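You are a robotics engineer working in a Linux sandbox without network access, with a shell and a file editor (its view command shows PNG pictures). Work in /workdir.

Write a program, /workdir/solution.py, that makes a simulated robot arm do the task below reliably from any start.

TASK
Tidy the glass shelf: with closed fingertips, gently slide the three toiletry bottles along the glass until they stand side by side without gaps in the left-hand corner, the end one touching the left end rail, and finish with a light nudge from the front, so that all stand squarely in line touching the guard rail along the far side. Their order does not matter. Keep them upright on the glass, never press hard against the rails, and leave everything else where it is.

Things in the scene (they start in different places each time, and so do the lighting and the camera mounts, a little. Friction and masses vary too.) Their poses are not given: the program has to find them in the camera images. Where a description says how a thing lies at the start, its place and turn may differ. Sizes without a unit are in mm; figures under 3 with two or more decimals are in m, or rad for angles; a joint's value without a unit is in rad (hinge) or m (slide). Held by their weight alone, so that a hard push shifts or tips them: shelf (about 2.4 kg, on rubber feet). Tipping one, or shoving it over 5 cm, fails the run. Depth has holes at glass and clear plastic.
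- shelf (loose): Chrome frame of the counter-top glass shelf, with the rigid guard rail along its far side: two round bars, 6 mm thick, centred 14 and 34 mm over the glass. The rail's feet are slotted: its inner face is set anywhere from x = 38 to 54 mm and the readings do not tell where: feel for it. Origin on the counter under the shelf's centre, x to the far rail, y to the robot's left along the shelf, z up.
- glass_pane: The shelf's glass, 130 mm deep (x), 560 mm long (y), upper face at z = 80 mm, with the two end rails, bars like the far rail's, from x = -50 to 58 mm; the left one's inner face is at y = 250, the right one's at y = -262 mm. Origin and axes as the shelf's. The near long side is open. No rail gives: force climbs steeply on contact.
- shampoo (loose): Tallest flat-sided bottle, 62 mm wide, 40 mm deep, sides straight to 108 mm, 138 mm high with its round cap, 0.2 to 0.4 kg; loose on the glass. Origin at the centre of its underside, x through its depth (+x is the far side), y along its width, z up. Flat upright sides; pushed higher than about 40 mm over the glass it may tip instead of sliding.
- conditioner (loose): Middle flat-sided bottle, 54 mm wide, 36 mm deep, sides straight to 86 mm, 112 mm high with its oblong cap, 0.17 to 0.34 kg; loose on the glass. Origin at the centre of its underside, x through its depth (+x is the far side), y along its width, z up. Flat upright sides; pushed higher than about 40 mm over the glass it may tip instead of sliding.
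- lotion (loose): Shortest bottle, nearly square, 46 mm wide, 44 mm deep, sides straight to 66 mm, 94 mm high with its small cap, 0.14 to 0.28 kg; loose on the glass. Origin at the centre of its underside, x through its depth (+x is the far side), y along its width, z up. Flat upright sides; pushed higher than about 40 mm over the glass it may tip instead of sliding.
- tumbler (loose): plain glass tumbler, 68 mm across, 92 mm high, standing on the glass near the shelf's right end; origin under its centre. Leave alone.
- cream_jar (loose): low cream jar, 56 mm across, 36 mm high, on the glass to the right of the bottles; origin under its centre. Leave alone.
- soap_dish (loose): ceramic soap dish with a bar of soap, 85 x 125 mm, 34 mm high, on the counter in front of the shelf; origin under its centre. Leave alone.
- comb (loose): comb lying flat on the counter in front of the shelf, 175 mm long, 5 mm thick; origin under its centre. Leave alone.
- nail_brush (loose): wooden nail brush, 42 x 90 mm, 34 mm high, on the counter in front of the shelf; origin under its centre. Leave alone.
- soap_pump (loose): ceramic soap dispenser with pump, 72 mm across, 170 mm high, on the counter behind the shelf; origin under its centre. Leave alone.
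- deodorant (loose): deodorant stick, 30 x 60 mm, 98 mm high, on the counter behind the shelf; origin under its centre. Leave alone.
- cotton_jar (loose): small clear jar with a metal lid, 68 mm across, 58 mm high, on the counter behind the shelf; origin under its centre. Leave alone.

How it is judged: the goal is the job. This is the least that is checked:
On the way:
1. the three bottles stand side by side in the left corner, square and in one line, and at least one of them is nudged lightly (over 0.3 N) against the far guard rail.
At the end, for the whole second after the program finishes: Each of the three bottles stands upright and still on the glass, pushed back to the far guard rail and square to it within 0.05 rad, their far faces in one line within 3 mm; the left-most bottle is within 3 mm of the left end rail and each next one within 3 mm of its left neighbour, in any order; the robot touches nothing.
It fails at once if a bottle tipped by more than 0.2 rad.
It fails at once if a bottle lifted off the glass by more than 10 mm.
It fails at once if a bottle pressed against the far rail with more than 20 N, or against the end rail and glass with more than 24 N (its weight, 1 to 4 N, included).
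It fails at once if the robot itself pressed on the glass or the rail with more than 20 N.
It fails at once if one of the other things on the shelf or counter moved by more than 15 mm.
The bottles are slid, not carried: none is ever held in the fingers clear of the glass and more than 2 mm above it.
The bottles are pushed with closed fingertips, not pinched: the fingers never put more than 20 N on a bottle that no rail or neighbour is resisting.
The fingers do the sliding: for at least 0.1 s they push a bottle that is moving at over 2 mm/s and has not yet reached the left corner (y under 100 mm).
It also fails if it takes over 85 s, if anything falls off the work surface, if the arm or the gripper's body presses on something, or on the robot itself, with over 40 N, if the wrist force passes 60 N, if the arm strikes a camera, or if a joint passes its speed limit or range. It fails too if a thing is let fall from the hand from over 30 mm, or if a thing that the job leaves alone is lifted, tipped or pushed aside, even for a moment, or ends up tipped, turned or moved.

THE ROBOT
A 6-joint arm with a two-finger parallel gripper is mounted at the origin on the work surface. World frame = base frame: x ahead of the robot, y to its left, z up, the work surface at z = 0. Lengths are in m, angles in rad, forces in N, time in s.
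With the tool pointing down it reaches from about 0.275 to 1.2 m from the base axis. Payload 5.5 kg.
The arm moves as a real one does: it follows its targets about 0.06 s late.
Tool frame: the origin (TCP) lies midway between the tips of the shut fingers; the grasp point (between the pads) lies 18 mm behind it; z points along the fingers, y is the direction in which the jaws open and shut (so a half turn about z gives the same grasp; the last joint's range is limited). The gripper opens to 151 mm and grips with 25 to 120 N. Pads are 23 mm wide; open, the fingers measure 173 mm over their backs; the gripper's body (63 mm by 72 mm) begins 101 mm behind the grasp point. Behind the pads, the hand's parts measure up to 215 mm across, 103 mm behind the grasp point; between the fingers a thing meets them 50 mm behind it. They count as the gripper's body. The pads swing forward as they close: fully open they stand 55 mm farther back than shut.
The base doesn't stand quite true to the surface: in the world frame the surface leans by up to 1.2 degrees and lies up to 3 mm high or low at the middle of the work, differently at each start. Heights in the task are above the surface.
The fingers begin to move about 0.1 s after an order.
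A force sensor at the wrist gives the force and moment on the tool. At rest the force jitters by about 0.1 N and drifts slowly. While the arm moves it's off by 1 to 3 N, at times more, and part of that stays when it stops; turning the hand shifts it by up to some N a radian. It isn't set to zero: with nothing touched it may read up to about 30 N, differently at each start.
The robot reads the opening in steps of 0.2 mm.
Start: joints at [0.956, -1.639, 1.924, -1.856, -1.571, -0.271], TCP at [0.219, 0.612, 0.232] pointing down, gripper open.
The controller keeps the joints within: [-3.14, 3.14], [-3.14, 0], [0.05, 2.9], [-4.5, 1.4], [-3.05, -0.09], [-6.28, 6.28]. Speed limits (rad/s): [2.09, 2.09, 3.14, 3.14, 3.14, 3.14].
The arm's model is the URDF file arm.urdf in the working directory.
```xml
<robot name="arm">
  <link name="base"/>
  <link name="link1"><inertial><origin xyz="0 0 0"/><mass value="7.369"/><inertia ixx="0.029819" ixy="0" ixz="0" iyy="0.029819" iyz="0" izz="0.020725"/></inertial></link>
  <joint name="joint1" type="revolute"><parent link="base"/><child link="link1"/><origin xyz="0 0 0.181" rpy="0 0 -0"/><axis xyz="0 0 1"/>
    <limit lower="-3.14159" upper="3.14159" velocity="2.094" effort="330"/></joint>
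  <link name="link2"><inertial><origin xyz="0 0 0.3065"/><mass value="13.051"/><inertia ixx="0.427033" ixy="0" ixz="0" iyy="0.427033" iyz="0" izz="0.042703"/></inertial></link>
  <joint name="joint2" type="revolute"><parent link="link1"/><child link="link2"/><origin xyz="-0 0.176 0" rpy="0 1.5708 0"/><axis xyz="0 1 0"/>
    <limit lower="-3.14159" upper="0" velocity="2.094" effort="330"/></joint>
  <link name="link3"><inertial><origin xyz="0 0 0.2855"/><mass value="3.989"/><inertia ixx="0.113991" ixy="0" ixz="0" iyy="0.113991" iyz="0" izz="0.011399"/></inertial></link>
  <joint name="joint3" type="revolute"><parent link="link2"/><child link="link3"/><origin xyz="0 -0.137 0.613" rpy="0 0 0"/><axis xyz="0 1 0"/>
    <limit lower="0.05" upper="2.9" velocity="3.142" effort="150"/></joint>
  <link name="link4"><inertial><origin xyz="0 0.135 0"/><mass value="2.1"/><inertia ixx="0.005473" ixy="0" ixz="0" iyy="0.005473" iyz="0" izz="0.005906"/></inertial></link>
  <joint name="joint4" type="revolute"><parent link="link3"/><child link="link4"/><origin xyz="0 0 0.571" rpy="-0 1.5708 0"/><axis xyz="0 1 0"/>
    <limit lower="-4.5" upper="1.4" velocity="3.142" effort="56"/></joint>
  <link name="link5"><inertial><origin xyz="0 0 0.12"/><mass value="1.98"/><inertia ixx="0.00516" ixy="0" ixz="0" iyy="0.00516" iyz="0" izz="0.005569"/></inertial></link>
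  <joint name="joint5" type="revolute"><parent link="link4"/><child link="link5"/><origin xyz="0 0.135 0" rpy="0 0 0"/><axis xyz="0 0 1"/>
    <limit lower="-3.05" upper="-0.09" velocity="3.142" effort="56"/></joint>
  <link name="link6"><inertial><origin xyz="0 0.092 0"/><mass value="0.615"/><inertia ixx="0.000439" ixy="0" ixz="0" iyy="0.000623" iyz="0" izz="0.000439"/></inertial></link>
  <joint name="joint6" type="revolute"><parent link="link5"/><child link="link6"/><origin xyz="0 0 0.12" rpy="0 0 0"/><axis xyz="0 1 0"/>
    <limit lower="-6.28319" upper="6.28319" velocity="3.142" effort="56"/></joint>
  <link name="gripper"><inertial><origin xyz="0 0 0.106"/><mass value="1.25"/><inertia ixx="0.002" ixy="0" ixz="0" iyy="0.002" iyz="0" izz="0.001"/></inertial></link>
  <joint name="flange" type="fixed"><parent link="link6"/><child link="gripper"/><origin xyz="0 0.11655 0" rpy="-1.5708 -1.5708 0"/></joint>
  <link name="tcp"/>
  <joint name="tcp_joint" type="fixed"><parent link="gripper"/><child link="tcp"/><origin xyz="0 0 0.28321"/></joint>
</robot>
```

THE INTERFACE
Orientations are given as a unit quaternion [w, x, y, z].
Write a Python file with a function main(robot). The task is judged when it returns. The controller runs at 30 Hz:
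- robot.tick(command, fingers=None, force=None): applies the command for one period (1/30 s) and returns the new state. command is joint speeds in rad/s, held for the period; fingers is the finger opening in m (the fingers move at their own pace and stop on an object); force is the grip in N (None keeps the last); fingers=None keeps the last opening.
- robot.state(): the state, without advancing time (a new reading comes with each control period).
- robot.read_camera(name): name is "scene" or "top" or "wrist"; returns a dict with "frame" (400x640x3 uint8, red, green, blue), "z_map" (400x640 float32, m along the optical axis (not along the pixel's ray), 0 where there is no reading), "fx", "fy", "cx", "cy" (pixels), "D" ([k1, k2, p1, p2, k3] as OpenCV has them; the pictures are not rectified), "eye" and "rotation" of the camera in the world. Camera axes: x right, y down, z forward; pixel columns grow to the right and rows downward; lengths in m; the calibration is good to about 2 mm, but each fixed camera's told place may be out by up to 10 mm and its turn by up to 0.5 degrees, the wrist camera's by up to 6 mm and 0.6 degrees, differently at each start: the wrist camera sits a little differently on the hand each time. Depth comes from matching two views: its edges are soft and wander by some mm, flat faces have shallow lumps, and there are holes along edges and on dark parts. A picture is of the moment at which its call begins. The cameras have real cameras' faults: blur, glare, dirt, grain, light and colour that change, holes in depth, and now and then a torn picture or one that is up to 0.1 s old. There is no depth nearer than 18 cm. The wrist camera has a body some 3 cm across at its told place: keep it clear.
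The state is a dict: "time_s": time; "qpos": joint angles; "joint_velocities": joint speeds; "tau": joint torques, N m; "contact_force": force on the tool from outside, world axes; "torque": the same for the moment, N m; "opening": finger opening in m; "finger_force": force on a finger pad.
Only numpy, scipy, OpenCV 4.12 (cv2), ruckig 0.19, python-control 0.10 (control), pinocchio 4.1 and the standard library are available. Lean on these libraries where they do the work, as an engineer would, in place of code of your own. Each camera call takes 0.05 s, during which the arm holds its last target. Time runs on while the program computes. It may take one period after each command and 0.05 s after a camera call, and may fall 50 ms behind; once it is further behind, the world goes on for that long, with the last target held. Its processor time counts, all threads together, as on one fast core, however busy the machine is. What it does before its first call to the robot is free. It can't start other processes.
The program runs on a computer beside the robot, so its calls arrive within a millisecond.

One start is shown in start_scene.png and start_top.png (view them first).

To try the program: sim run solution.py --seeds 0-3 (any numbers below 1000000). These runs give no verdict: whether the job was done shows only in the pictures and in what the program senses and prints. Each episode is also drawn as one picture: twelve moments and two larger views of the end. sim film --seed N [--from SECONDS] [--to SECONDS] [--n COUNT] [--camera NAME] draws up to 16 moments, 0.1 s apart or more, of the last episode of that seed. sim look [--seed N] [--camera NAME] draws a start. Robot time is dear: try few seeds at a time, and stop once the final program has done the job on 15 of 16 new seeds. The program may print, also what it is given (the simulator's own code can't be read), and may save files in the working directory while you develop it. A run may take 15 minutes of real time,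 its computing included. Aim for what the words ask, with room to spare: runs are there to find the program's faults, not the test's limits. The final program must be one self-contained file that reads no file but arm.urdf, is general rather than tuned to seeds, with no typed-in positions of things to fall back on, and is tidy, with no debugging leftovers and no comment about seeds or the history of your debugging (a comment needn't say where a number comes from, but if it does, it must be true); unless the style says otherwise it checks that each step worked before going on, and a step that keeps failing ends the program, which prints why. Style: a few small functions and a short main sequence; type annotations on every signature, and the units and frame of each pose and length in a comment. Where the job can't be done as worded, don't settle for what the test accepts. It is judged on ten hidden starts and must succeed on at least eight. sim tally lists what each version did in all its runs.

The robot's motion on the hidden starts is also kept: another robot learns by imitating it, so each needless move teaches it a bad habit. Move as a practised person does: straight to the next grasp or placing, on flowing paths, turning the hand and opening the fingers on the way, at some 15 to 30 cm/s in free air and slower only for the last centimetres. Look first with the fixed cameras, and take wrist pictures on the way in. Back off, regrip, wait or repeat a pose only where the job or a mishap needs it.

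View /workdir/start_scene.png

View /workdir/start_top.png

```bash
cd /workdir; ls -la; sim --help; nproc; python3 -c "import sys;print(sys.version)"
```

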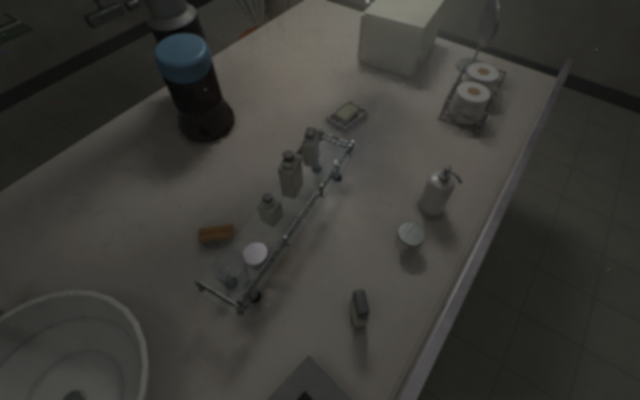

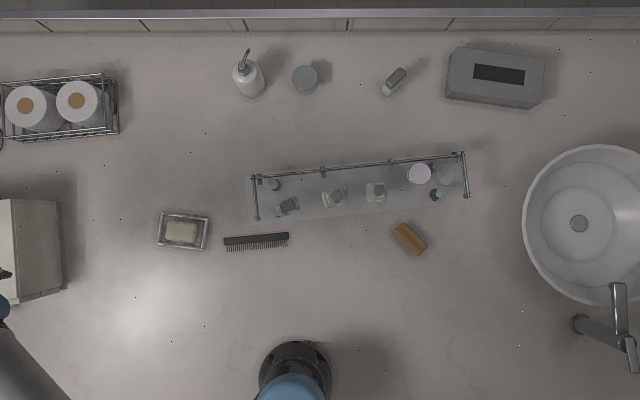

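```text
total 588
drwxr-xr-x  3 agent agent   4096 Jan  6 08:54 .
drwxr-xr-x 23 root  root    4096 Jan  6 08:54 ..
-rw-r--r--  1 agent agent   2863 Jan  1  1970 arm.urdf
drwxr-xr-x  2 agent agent   4096 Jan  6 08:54 pics
-rw-r--r--  1 agent agent 265931 Jan  1  1970 start_scene.png
-rw-r--r--  1 agent agent 316259 Jan  1  1970 start_top.png
usage: sim [-h] {run,look,film,tally} ...

positional arguments:
  {run,look,film,tally}

options:
  -h, --help            show this help message and exit
4
3.13.15 (main, Aug  5 2026, 12:25:43) [GCC 15.3.0]
```

```bash
cd /workdir; for c in run look film tally; do sim $c --help; done; ls pics; for s in 1 2 3; do sim look --seed $s --camera top; done; sim look --seed 1 --camera wrist
```

```text
usage: sim run [-h] [--seeds SEEDS] [--film] program

positional arguments:
  program

options:
  -h, --help     show this help message and exit
  --seeds SEEDS
  --film
usage: sim look [-h] [--seed SEED] [--camera CAMERA]

options:
  -h, --help       show this help message and exit
  --seed SEED
  --camera CAMERA
usage: sim film [-h] [--seed SEED] [--from START] [--to STOP] [--n N]
                [--camera CAMERA]

options:
  -h, --help       show this help message and exit
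  --seed SEED
  --from START
  --to STOP
  --n N
  --camera CAMERA
usage: sim tally [-h] [program]

positional arguments:
  program

options:
  -h, --help  show this help message and exit
picture: /workdir/pics/look_1.png
picture: /workdir/pics/look_2.png
picture: /workdir/pics/look_3.png
picture: /workdir/pics/look_4.png
```

```bash
cd /workdir; python3 -c "
import cv2,numpy as np
im=[cv2.imread(f'pics/look_{i}.png') for i in (1,2,3,4)]
print([i.shape for i in im])
cv2.imwrite('m.png',np.vstack([np.hstack(im[:2]),np.hstack(im[2:])]))"
cat > cap.py <<'E'
import numpy as np, pickle, os
def main(robot):
    s=robot.state(); print(s)
    d={n:[robot.read_camera(n) for _ in range(3)] for n in ('top','scene','wrist')}
    for n in d: print(n,{k:v for k,v in d[n][0].items() if k not in('frame','z_map')})
    d['s']=s
    os.makedirs('data',exist_ok=True)
    pickle.dump(d,open('data/c%d.pkl'%len(os.listdir('data')),'wb'))
E
sim run cap.py --seeds 0; ls data
```

View /workdir/m.png

```text
[(400, 640, 3), (400, 640, 3), (400, 640, 3), (400, 640, 3)]
seed 0: ran (1.75 s)
  peaks (forces smoothed over 0.04 s; joint_speed as a share of its limit): {'wrist_N': 0.03, 'joint_speed': 0.0}
  printed:
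    {'time_s': 0.0, 'qpos': array([ 0.95599826, -1.63870066,  1.92420292, -1.85629962, -1.57080035,
           -0.27100436]), 'joint_velocities': array([ 7.79744548e-04, -3.58717358e-04, -7.18419632e-04, -1.12130883e-03,
           -4.29866454e-05, -2.95878759e-04]), 'tau': array([ 5.63569960e-02, -4.08943457e+01, -4.70420964e+01, -4.56997399e+00,
           -3.76227544e-02,  2.22689755e-02]), 'contact_force': array([  7.6510396 ,  14.64133037, -24.520147  ]), 'torque': array([ 0.3597264 , -0.45093099, -0.15649353]), 'finger_force': 0.0, 'opening': 0.150892}
    top {'fx': 489.59, 'fy': 489.59, 'cx': 316.41, 'cy': 177.19, 'D': array([0., 0., 0., 0., 0.]), 'eye': array([ 0.42122563, -0.08109068,  1.31382615]), 'rotation': array([ 0.03743898, -0.70249758,  0.71002591, -0.03096259])}
    scene {'fx': 332.2857142857143, 'fy': 332.2857142857143, 'cx': 324.6428571428571, 'cy': 200.92857142857142, 'D': array([-0.0238,  0.    ,  0.    ,  0.    ,  0.    ]), 'eye': array([ 0.81092424, -0.50709641,  0.79011414]), 'rotation': array([-0.30300214,  0.91018735,  0.26885305, -0.08641023])}
    wrist {'fx': 462.7, 'fy': 462.66, 'cx': 318.3, 'cy': 201.79, 'D': array([ 0.009  , -0.05679,  0.00047, -0.00112,  0.03785]), 'eye': array([0.23715135, 0.70962206, 0.45571344]), 'rotation': array([ 0.17930431,  0.9686786 , -0.16882865, -0.03175877])}
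1 run
c0.pkl
```

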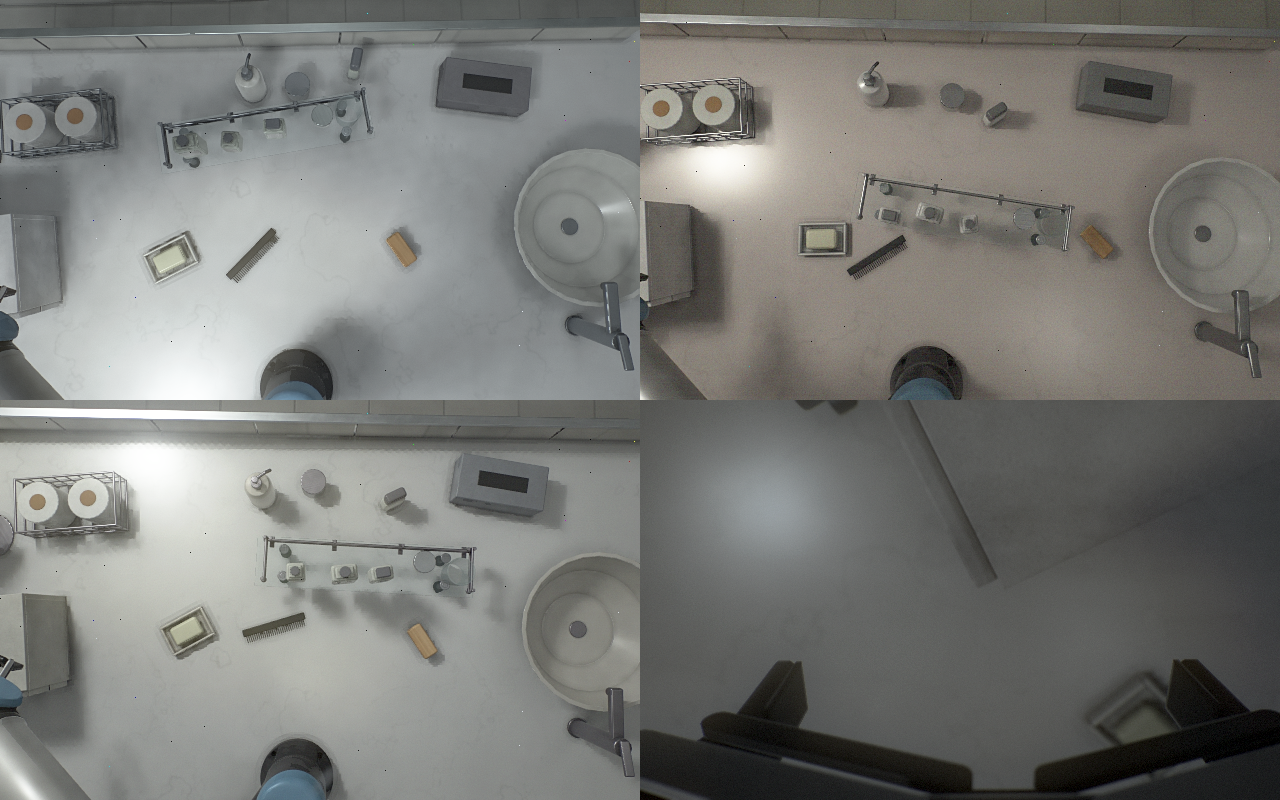

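```bash
cd /workdir; cat > u.py <<'E'
import numpy as np, cv2, pickle
from scipy.spatial.transform import Rotation as Ro
def rot(c): q=c['rotation']; return Ro.from_quat([q[1],q[2],q[3],q[0]]).as_matrix()
def cloud(c):
    v,u=np.mgrid[:400,:640]
    K=np.array([[c['fx'],0,c['cx']],[0,c['fy'],c['cy']],[0,0,1]])
    n=cv2.undistortPoints(np.stack([u,v],-1).reshape(-1,1,2).astype(np.float32),K,c['D']).reshape(400,640,2)
    z=c['z_map']; P=np.dstack([n*z[...,None],z])@rot(c).T+c['eye']; P[z==0]=np.nan
    return P
def hv(P,lo=-.01,hi=.24):
    z=P[...,2]; im=cv2.applyColorMap((np.clip((np.nan_to_num(z)-lo)/(hi-lo),0,1)*255).astype(np.uint8),cv2.COLORMAP_TURBO); im[np.isnan(z)]=0; return im
E
python3 -c "
from u import *
d=pickle.load(open('data/c0.pkl','rb'))
r=[]
for n,(a,b,c,e) in (('top',(120,280,220,500)),('scene',(100,330,150,400))):
    k=d[n][0]; P=cloud(k)
    r.append(np.hstack([cv2.resize(x[a:b,c:e],(840,int(840*(b-a)/(e-c))),interpolation=cv2.INTER_NEAREST) for x in (k['frame'][...,::-1],hv(P))]))
cv2.imwrite('m.png',np.vstack(r))"
```

View /workdir/m.png

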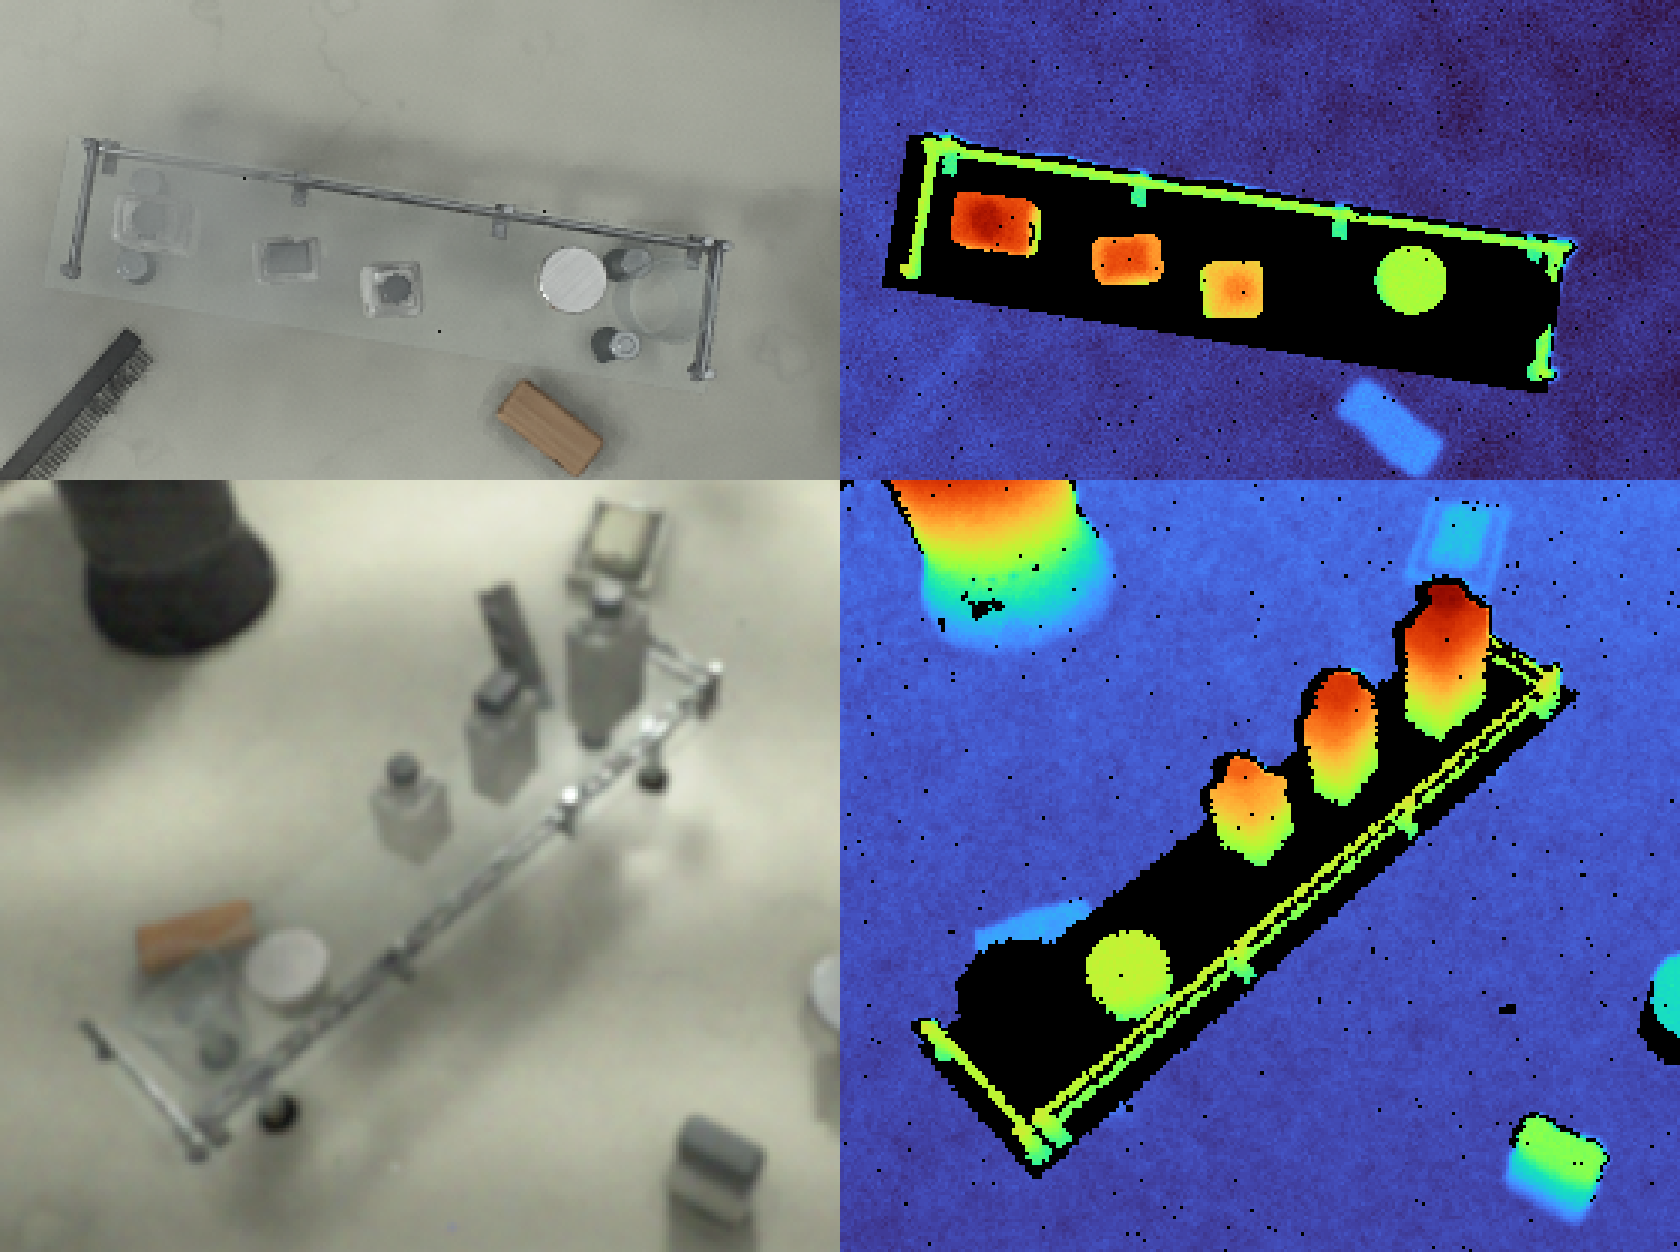

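```bash
cd /workdir; cat > ex1.py <<'E'
import numpy as np, pickle, os, cv2, pinocchio as pin
from scipy.spatial.transform import Rotation as Ro
M=pin.buildModelFromUrdf('arm.urdf'); D=M.createData(); F=M.getFrameId('tcp')
def fk(q):
    pin.framesForwardKinematics(M,D,q); return D.oMf[F].translation.copy(),D.oMf[F].rotation.copy()
def ik(p,R,q):
    q=q.copy()
    for _ in range(50):
        a,B=fk(q); e=np.r_[p-a,pin.log3(R@B.T)]
        if np.abs(e).max()<1e-7:break
        d=np.linalg.solve(pin.computeFrameJacobian(M,D,q,F,pin.LOCAL_WORLD_ALIGNED),e); q+=d*min(1,.3/np.abs(d).max())
    return q
def main(robot):
    s=robot.state(); q=s['qpos'].copy(); p0,R0=fk(q); print(p0,R0)
    d={n:robot.read_camera(n) for n in ('top','scene','wrist')}; d['q']=q.copy(); d['v']=[]; log=[]
    def go(p,R,T):
        nonlocal q
        q0=q.copy(); q1=ik(p,R,q); n=int(T*30)
        for i in range(1,n+9):
            t=min(1,i/n); qn=q0+(q1-q0)*(10*t**3-15*t**4+6*t**5); s=robot.tick((qn-q)*30,fingers=0.,force=40); q=qn
            log.append(np.r_[s['time_s'],q,s['qpos'],s['contact_force'],s['torque'],s['opening']])
        print(q,s['qpos']-q,s['opening'],s['contact_force'])
        d['v'].append({n:robot.read_camera(n) for n in ('top','scene','wrist')}|{'q':s['qpos']})
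    Rz=lambda a:Ro.from_euler('z',a).as_matrix()
    Rd=np.diag([1.,-1,-1]); 
    w=d['wrist']; c=R0.T@(w['eye']-p0); print('cam in tool',c)
    if c[0]<0: Rd=Rz(np.pi)@Rd
    go(np.array([.40,.12,.27]),Ro.from_euler('y',-.2).as_matrix()@Rd,3)
    go(np.array([.62,-.25,.36]),Rz(-.9)@Rd,2.5)
    go(np.array([.62,-.25,.36]),Rz(.67)@Rd,2)
    d['log']=np.array(log)
    pickle.dump(d,open('data/e1.pkl','wb'))
E
sim run ex1.py --seeds 0; python3 -c "
from u import *
d=pickle.load(open('data/e1.pkl','rb'))
V=d['v']
r=[np.hstack([V[0]['wrist']['frame'][...,::-1],hv(cloud(V[0]['wrist']),0,.35)])]
for i in (1,2): r.append(np.hstack([V[i]['scene']['frame'][...,::-1],hv(cloud(V[i]['scene']),0.3,.6)]))
cv2.imwrite('m.png',np.vstack(r))"
```

View /workdir/m.png

```text
seed 0: ran (10.2 s)
  peaks (forces smoothed over 0.04 s; joint_speed as a share of its limit): {'wrist_N': 0.88, 'joint_speed': 0.47}
  printed:
    [0.21910456 0.61197232 0.23200854] [[ 3.37057759e-01  9.41483971e-01  3.09693611e-06]
     [ 9.41483971e-01 -3.37057759e-01 -8.71952555e-06]
     [-7.16544720e-06  5.85469945e-06 -1.00000000e+00]]
    cam in tool [ 0.0980169  -0.01592165 -0.22370575]
    [-0.17505991 -2.26836196  2.29026579 -1.78972918 -1.53618413 -0.17163551] [-1.00568846e-06 -2.06612826e-06 -3.42628954e-06 -2.18287894e-06
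      1.25684239e-06  5.80421923e-06] -0.0 [  8.61012474  14.36156432 -24.83334387]
    [-0.64659901 -1.6436275   1.7007744  -1.6279515  -1.57079277  0.25340466] [-4.02921836e-06  8.77005996e-06 -6.14008853e-06 -3.48471759e-06
     -1.85985348e-06  3.90310880e-06] 0.0 [  7.96985586  13.93024763 -24.93628627]
    [-0.64659853 -1.64362655  1.70077255 -1.62794611 -1.57079541 -1.31659486] [ 2.95784443e-06  7.27725686e-08 -3.54071426e-06 -5.12216561e-07
      1.03141983e-06  2.29879778e-06] 0.0 [  7.675733    14.59694446 -24.52185335]
seed 0 drawn, picture: /workdir/pics/film_2_0.png
1 run
```

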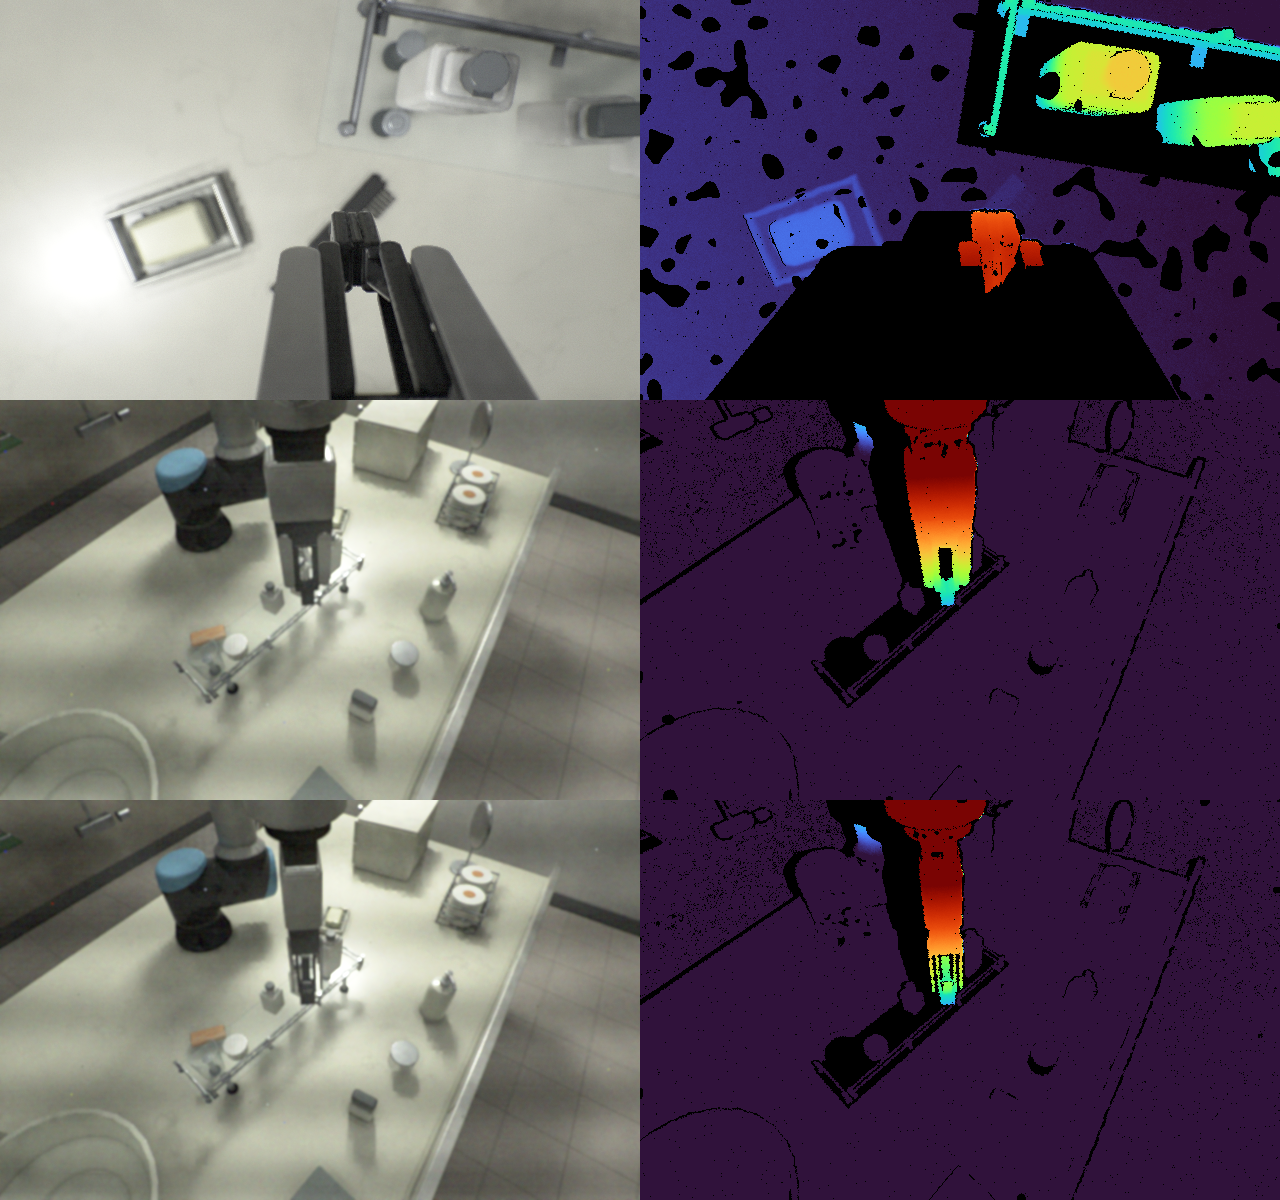

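```bash
cd /workdir; cat > a1.py <<'E'
from u import *
from ex1 import fk
d=pickle.load(open('data/e1.pkl','rb'))
V=d['v']
def plot(T,a,b,s=3):
    im=np.full((700,480,3),255,np.uint8)
    for k in range(-80,81,10): cv2.line(im,(240+k*s,0),(240+k*s,700),(200,200,200) if k else (0,0,255))
    for k in range(0,220,10): cv2.line(im,(0,660-k*s),(480,660-k*s),(200,200,200) if k%50 else (0,0,255))
    u=(240+T[:,a]*1e3*s).astype(int); v=(660+T[:,b]*1e3*s).astype(int)
    for x,y in zip(u,v): cv2.circle(im,(x,y),1,(0,0,0),-1)
    return im
ims=[]
for i,n,a in ((1,'scene',1),(2,'scene',0),(0,'wrist',1),(0,'wrist',0)):
    p,R=fk(V[i]['q']); P=cloud(V[i][n]).reshape(-1,3); T=(P-p)@R
    T=T[(abs(T[:,0])<.08)&(abs(T[:,1])<.08)&(T[:,2]<.02)&(T[:,2]>-.22)]
    ims.append(plot(T,a,2))
cv2.imwrite('m.png',np.hstack(ims))
c=V[0]['wrist']; p,R=fk(V[0]['q']); print(R.T@rot(c))
g=np.clip((c['frame'][190:330,270:450,::-1]/255.)**.5*255,0,255).astype(np.uint8)
s=[cv2.resize(np.clip((V[i]['scene']['frame'][100:220,250:360,::-1]/255.)**.6*255,0,255).astype(np.uint8),(513,560),interpolation=cv2.INTER_CUBIC) for i in(1,2)]
cv2.imwrite('m2.png',np.hstack([cv2.resize(g,None,fx=4,fy=4,interpolation=cv2.INTER_CUBIC)]+s))
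L=d['log']; print(np.round(L[::6,13:16]-L[0,13:16],2))
E
python3 a1.py
```

View /workdir/m.png

View /workdir/m2.png

```text
[[-1.49530718e-03 -9.33682847e-01 -3.58097899e-01]
 [ 9.99998390e-01 -1.04082047e-03 -1.46191461e-03]
 [ 9.92248966e-04 -3.58099508e-01  9.33682900e-01]]
[[ 0.    0.    0.  ]
 [-1.02  0.16  0.36]
 [-2.29  0.84 -1.29]
 [-2.22  0.89 -0.06]
 [-1.44 -0.22 -1.76]
 [ 0.58  0.02 -0.05]
 [ 1.47  2.77  0.17]
 [ 0.4   1.31  0.7 ]
 [-1.93  0.62 -0.56]
 [ 0.58 -1.28  0.21]
 [-0.95 -0.56 -0.67]
 [-0.52 -1.63 -0.97]
 [ 0.1  -0.9   0.26]
 [ 1.21 -0.6  -1.4 ]
 [ 0.52 -0.92  0.09]
 [ 0.81 -0.56 -0.49]
 [ 0.78 -0.44 -0.43]
 [ 0.53 -0.26 -0.56]
 [-0.95  0.47 -1.06]
 [-0.06 -2.7  -0.68]
 [-1.02  0.   -0.27]
 [ 1.    1.58 -1.08]
 [ 1.4  -1.29  1.45]
 [ 1.99  1.09  0.88]
 [-1.8  -1.81 -2.62]
 [ 0.83 -1.67 -0.8 ]
 [ 1.02 -2.23  0.92]
 [ 1.62 -2.54  1.35]
 [ 1.14 -1.58  0.28]
 [ 0.09 -0.84 -0.35]
 [ 0.27 -0.84 -0.44]
 [ 0.72 -0.78 -0.16]
 [ 0.6  -0.66  0.68]
 [ 0.37 -0.68  0.33]
 [ 0.63 -1.03 -0.58]
 [ 0.43  0.06 -0.25]
 [-0.99 -0.36  0.14]
 [ 0.4   0.58  0.96]
 [ 0.42  0.58  0.13]
 [ 0.23 -0.06 -0.16]
 [-0.02 -0.28  0.19]
 [-0.02 -0.14  0.03]]
```

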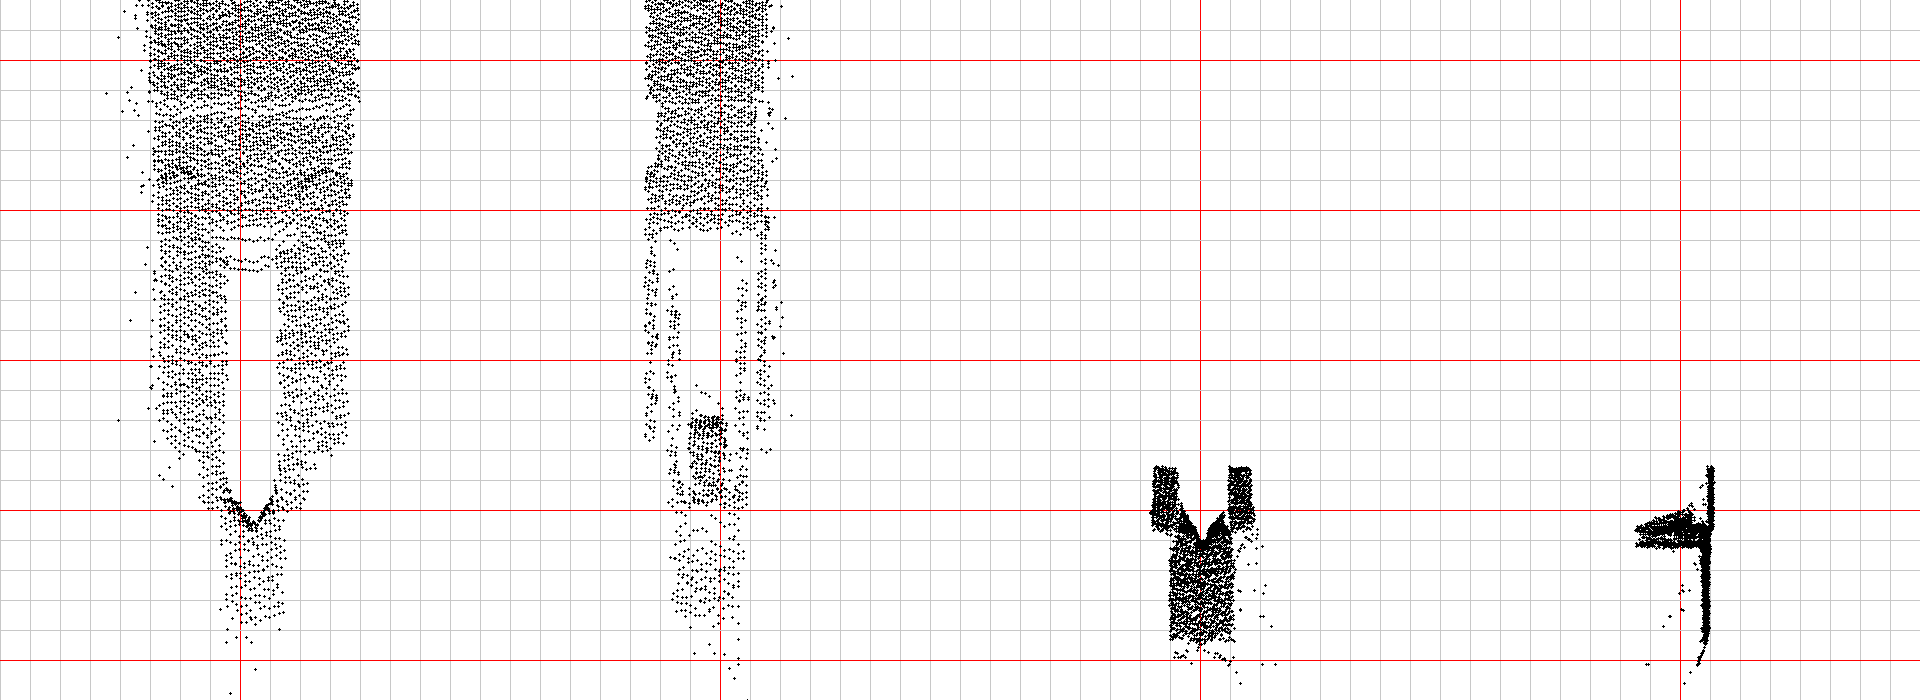

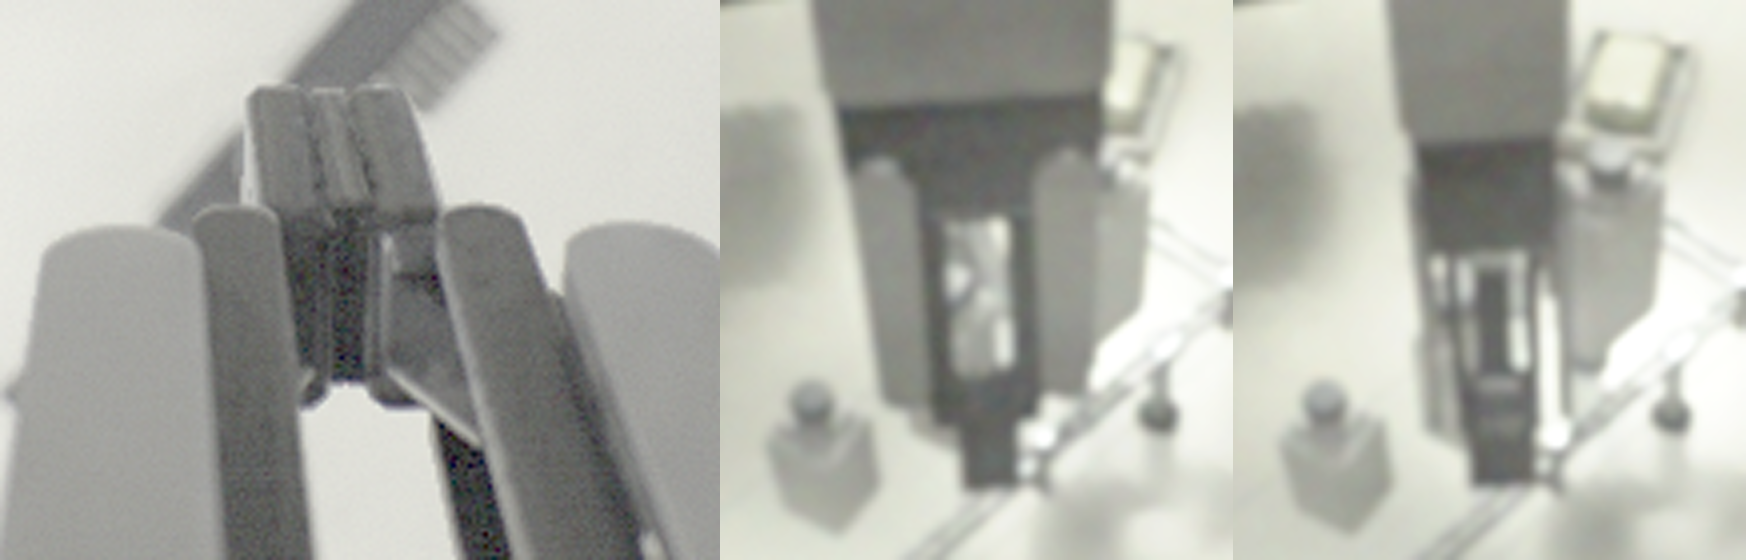

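```bash
cd /workdir; mkdir -p tops; cat > cap.py <<'E'
import pickle, os
def main(robot):
    pickle.dump(robot.read_camera('top'),open('tops/%.6f.pkl'%robot.read_camera('top')['eye'][0],'wb'))
E
sim run cap.py --seeds 0-15 | tail -2; python3 -c "
from u import *
import glob
r=[hv(cloud(pickle.load(open(f,'rb'))))[50:290,120:540] for f in sorted(glob.glob('tops/*'))]
print(len(r))
cv2.imwrite('m.png',np.vstack([np.hstack(r[i:i+4]) for i in range(0,16,4)]))"
```

View /workdir/m.png

```text
  peaks (forces smoothed over 0.04 s; joint_speed as a share of its limit): {'wrist_N': 0.05, 'joint_speed': 0.0}
16 run
16
```

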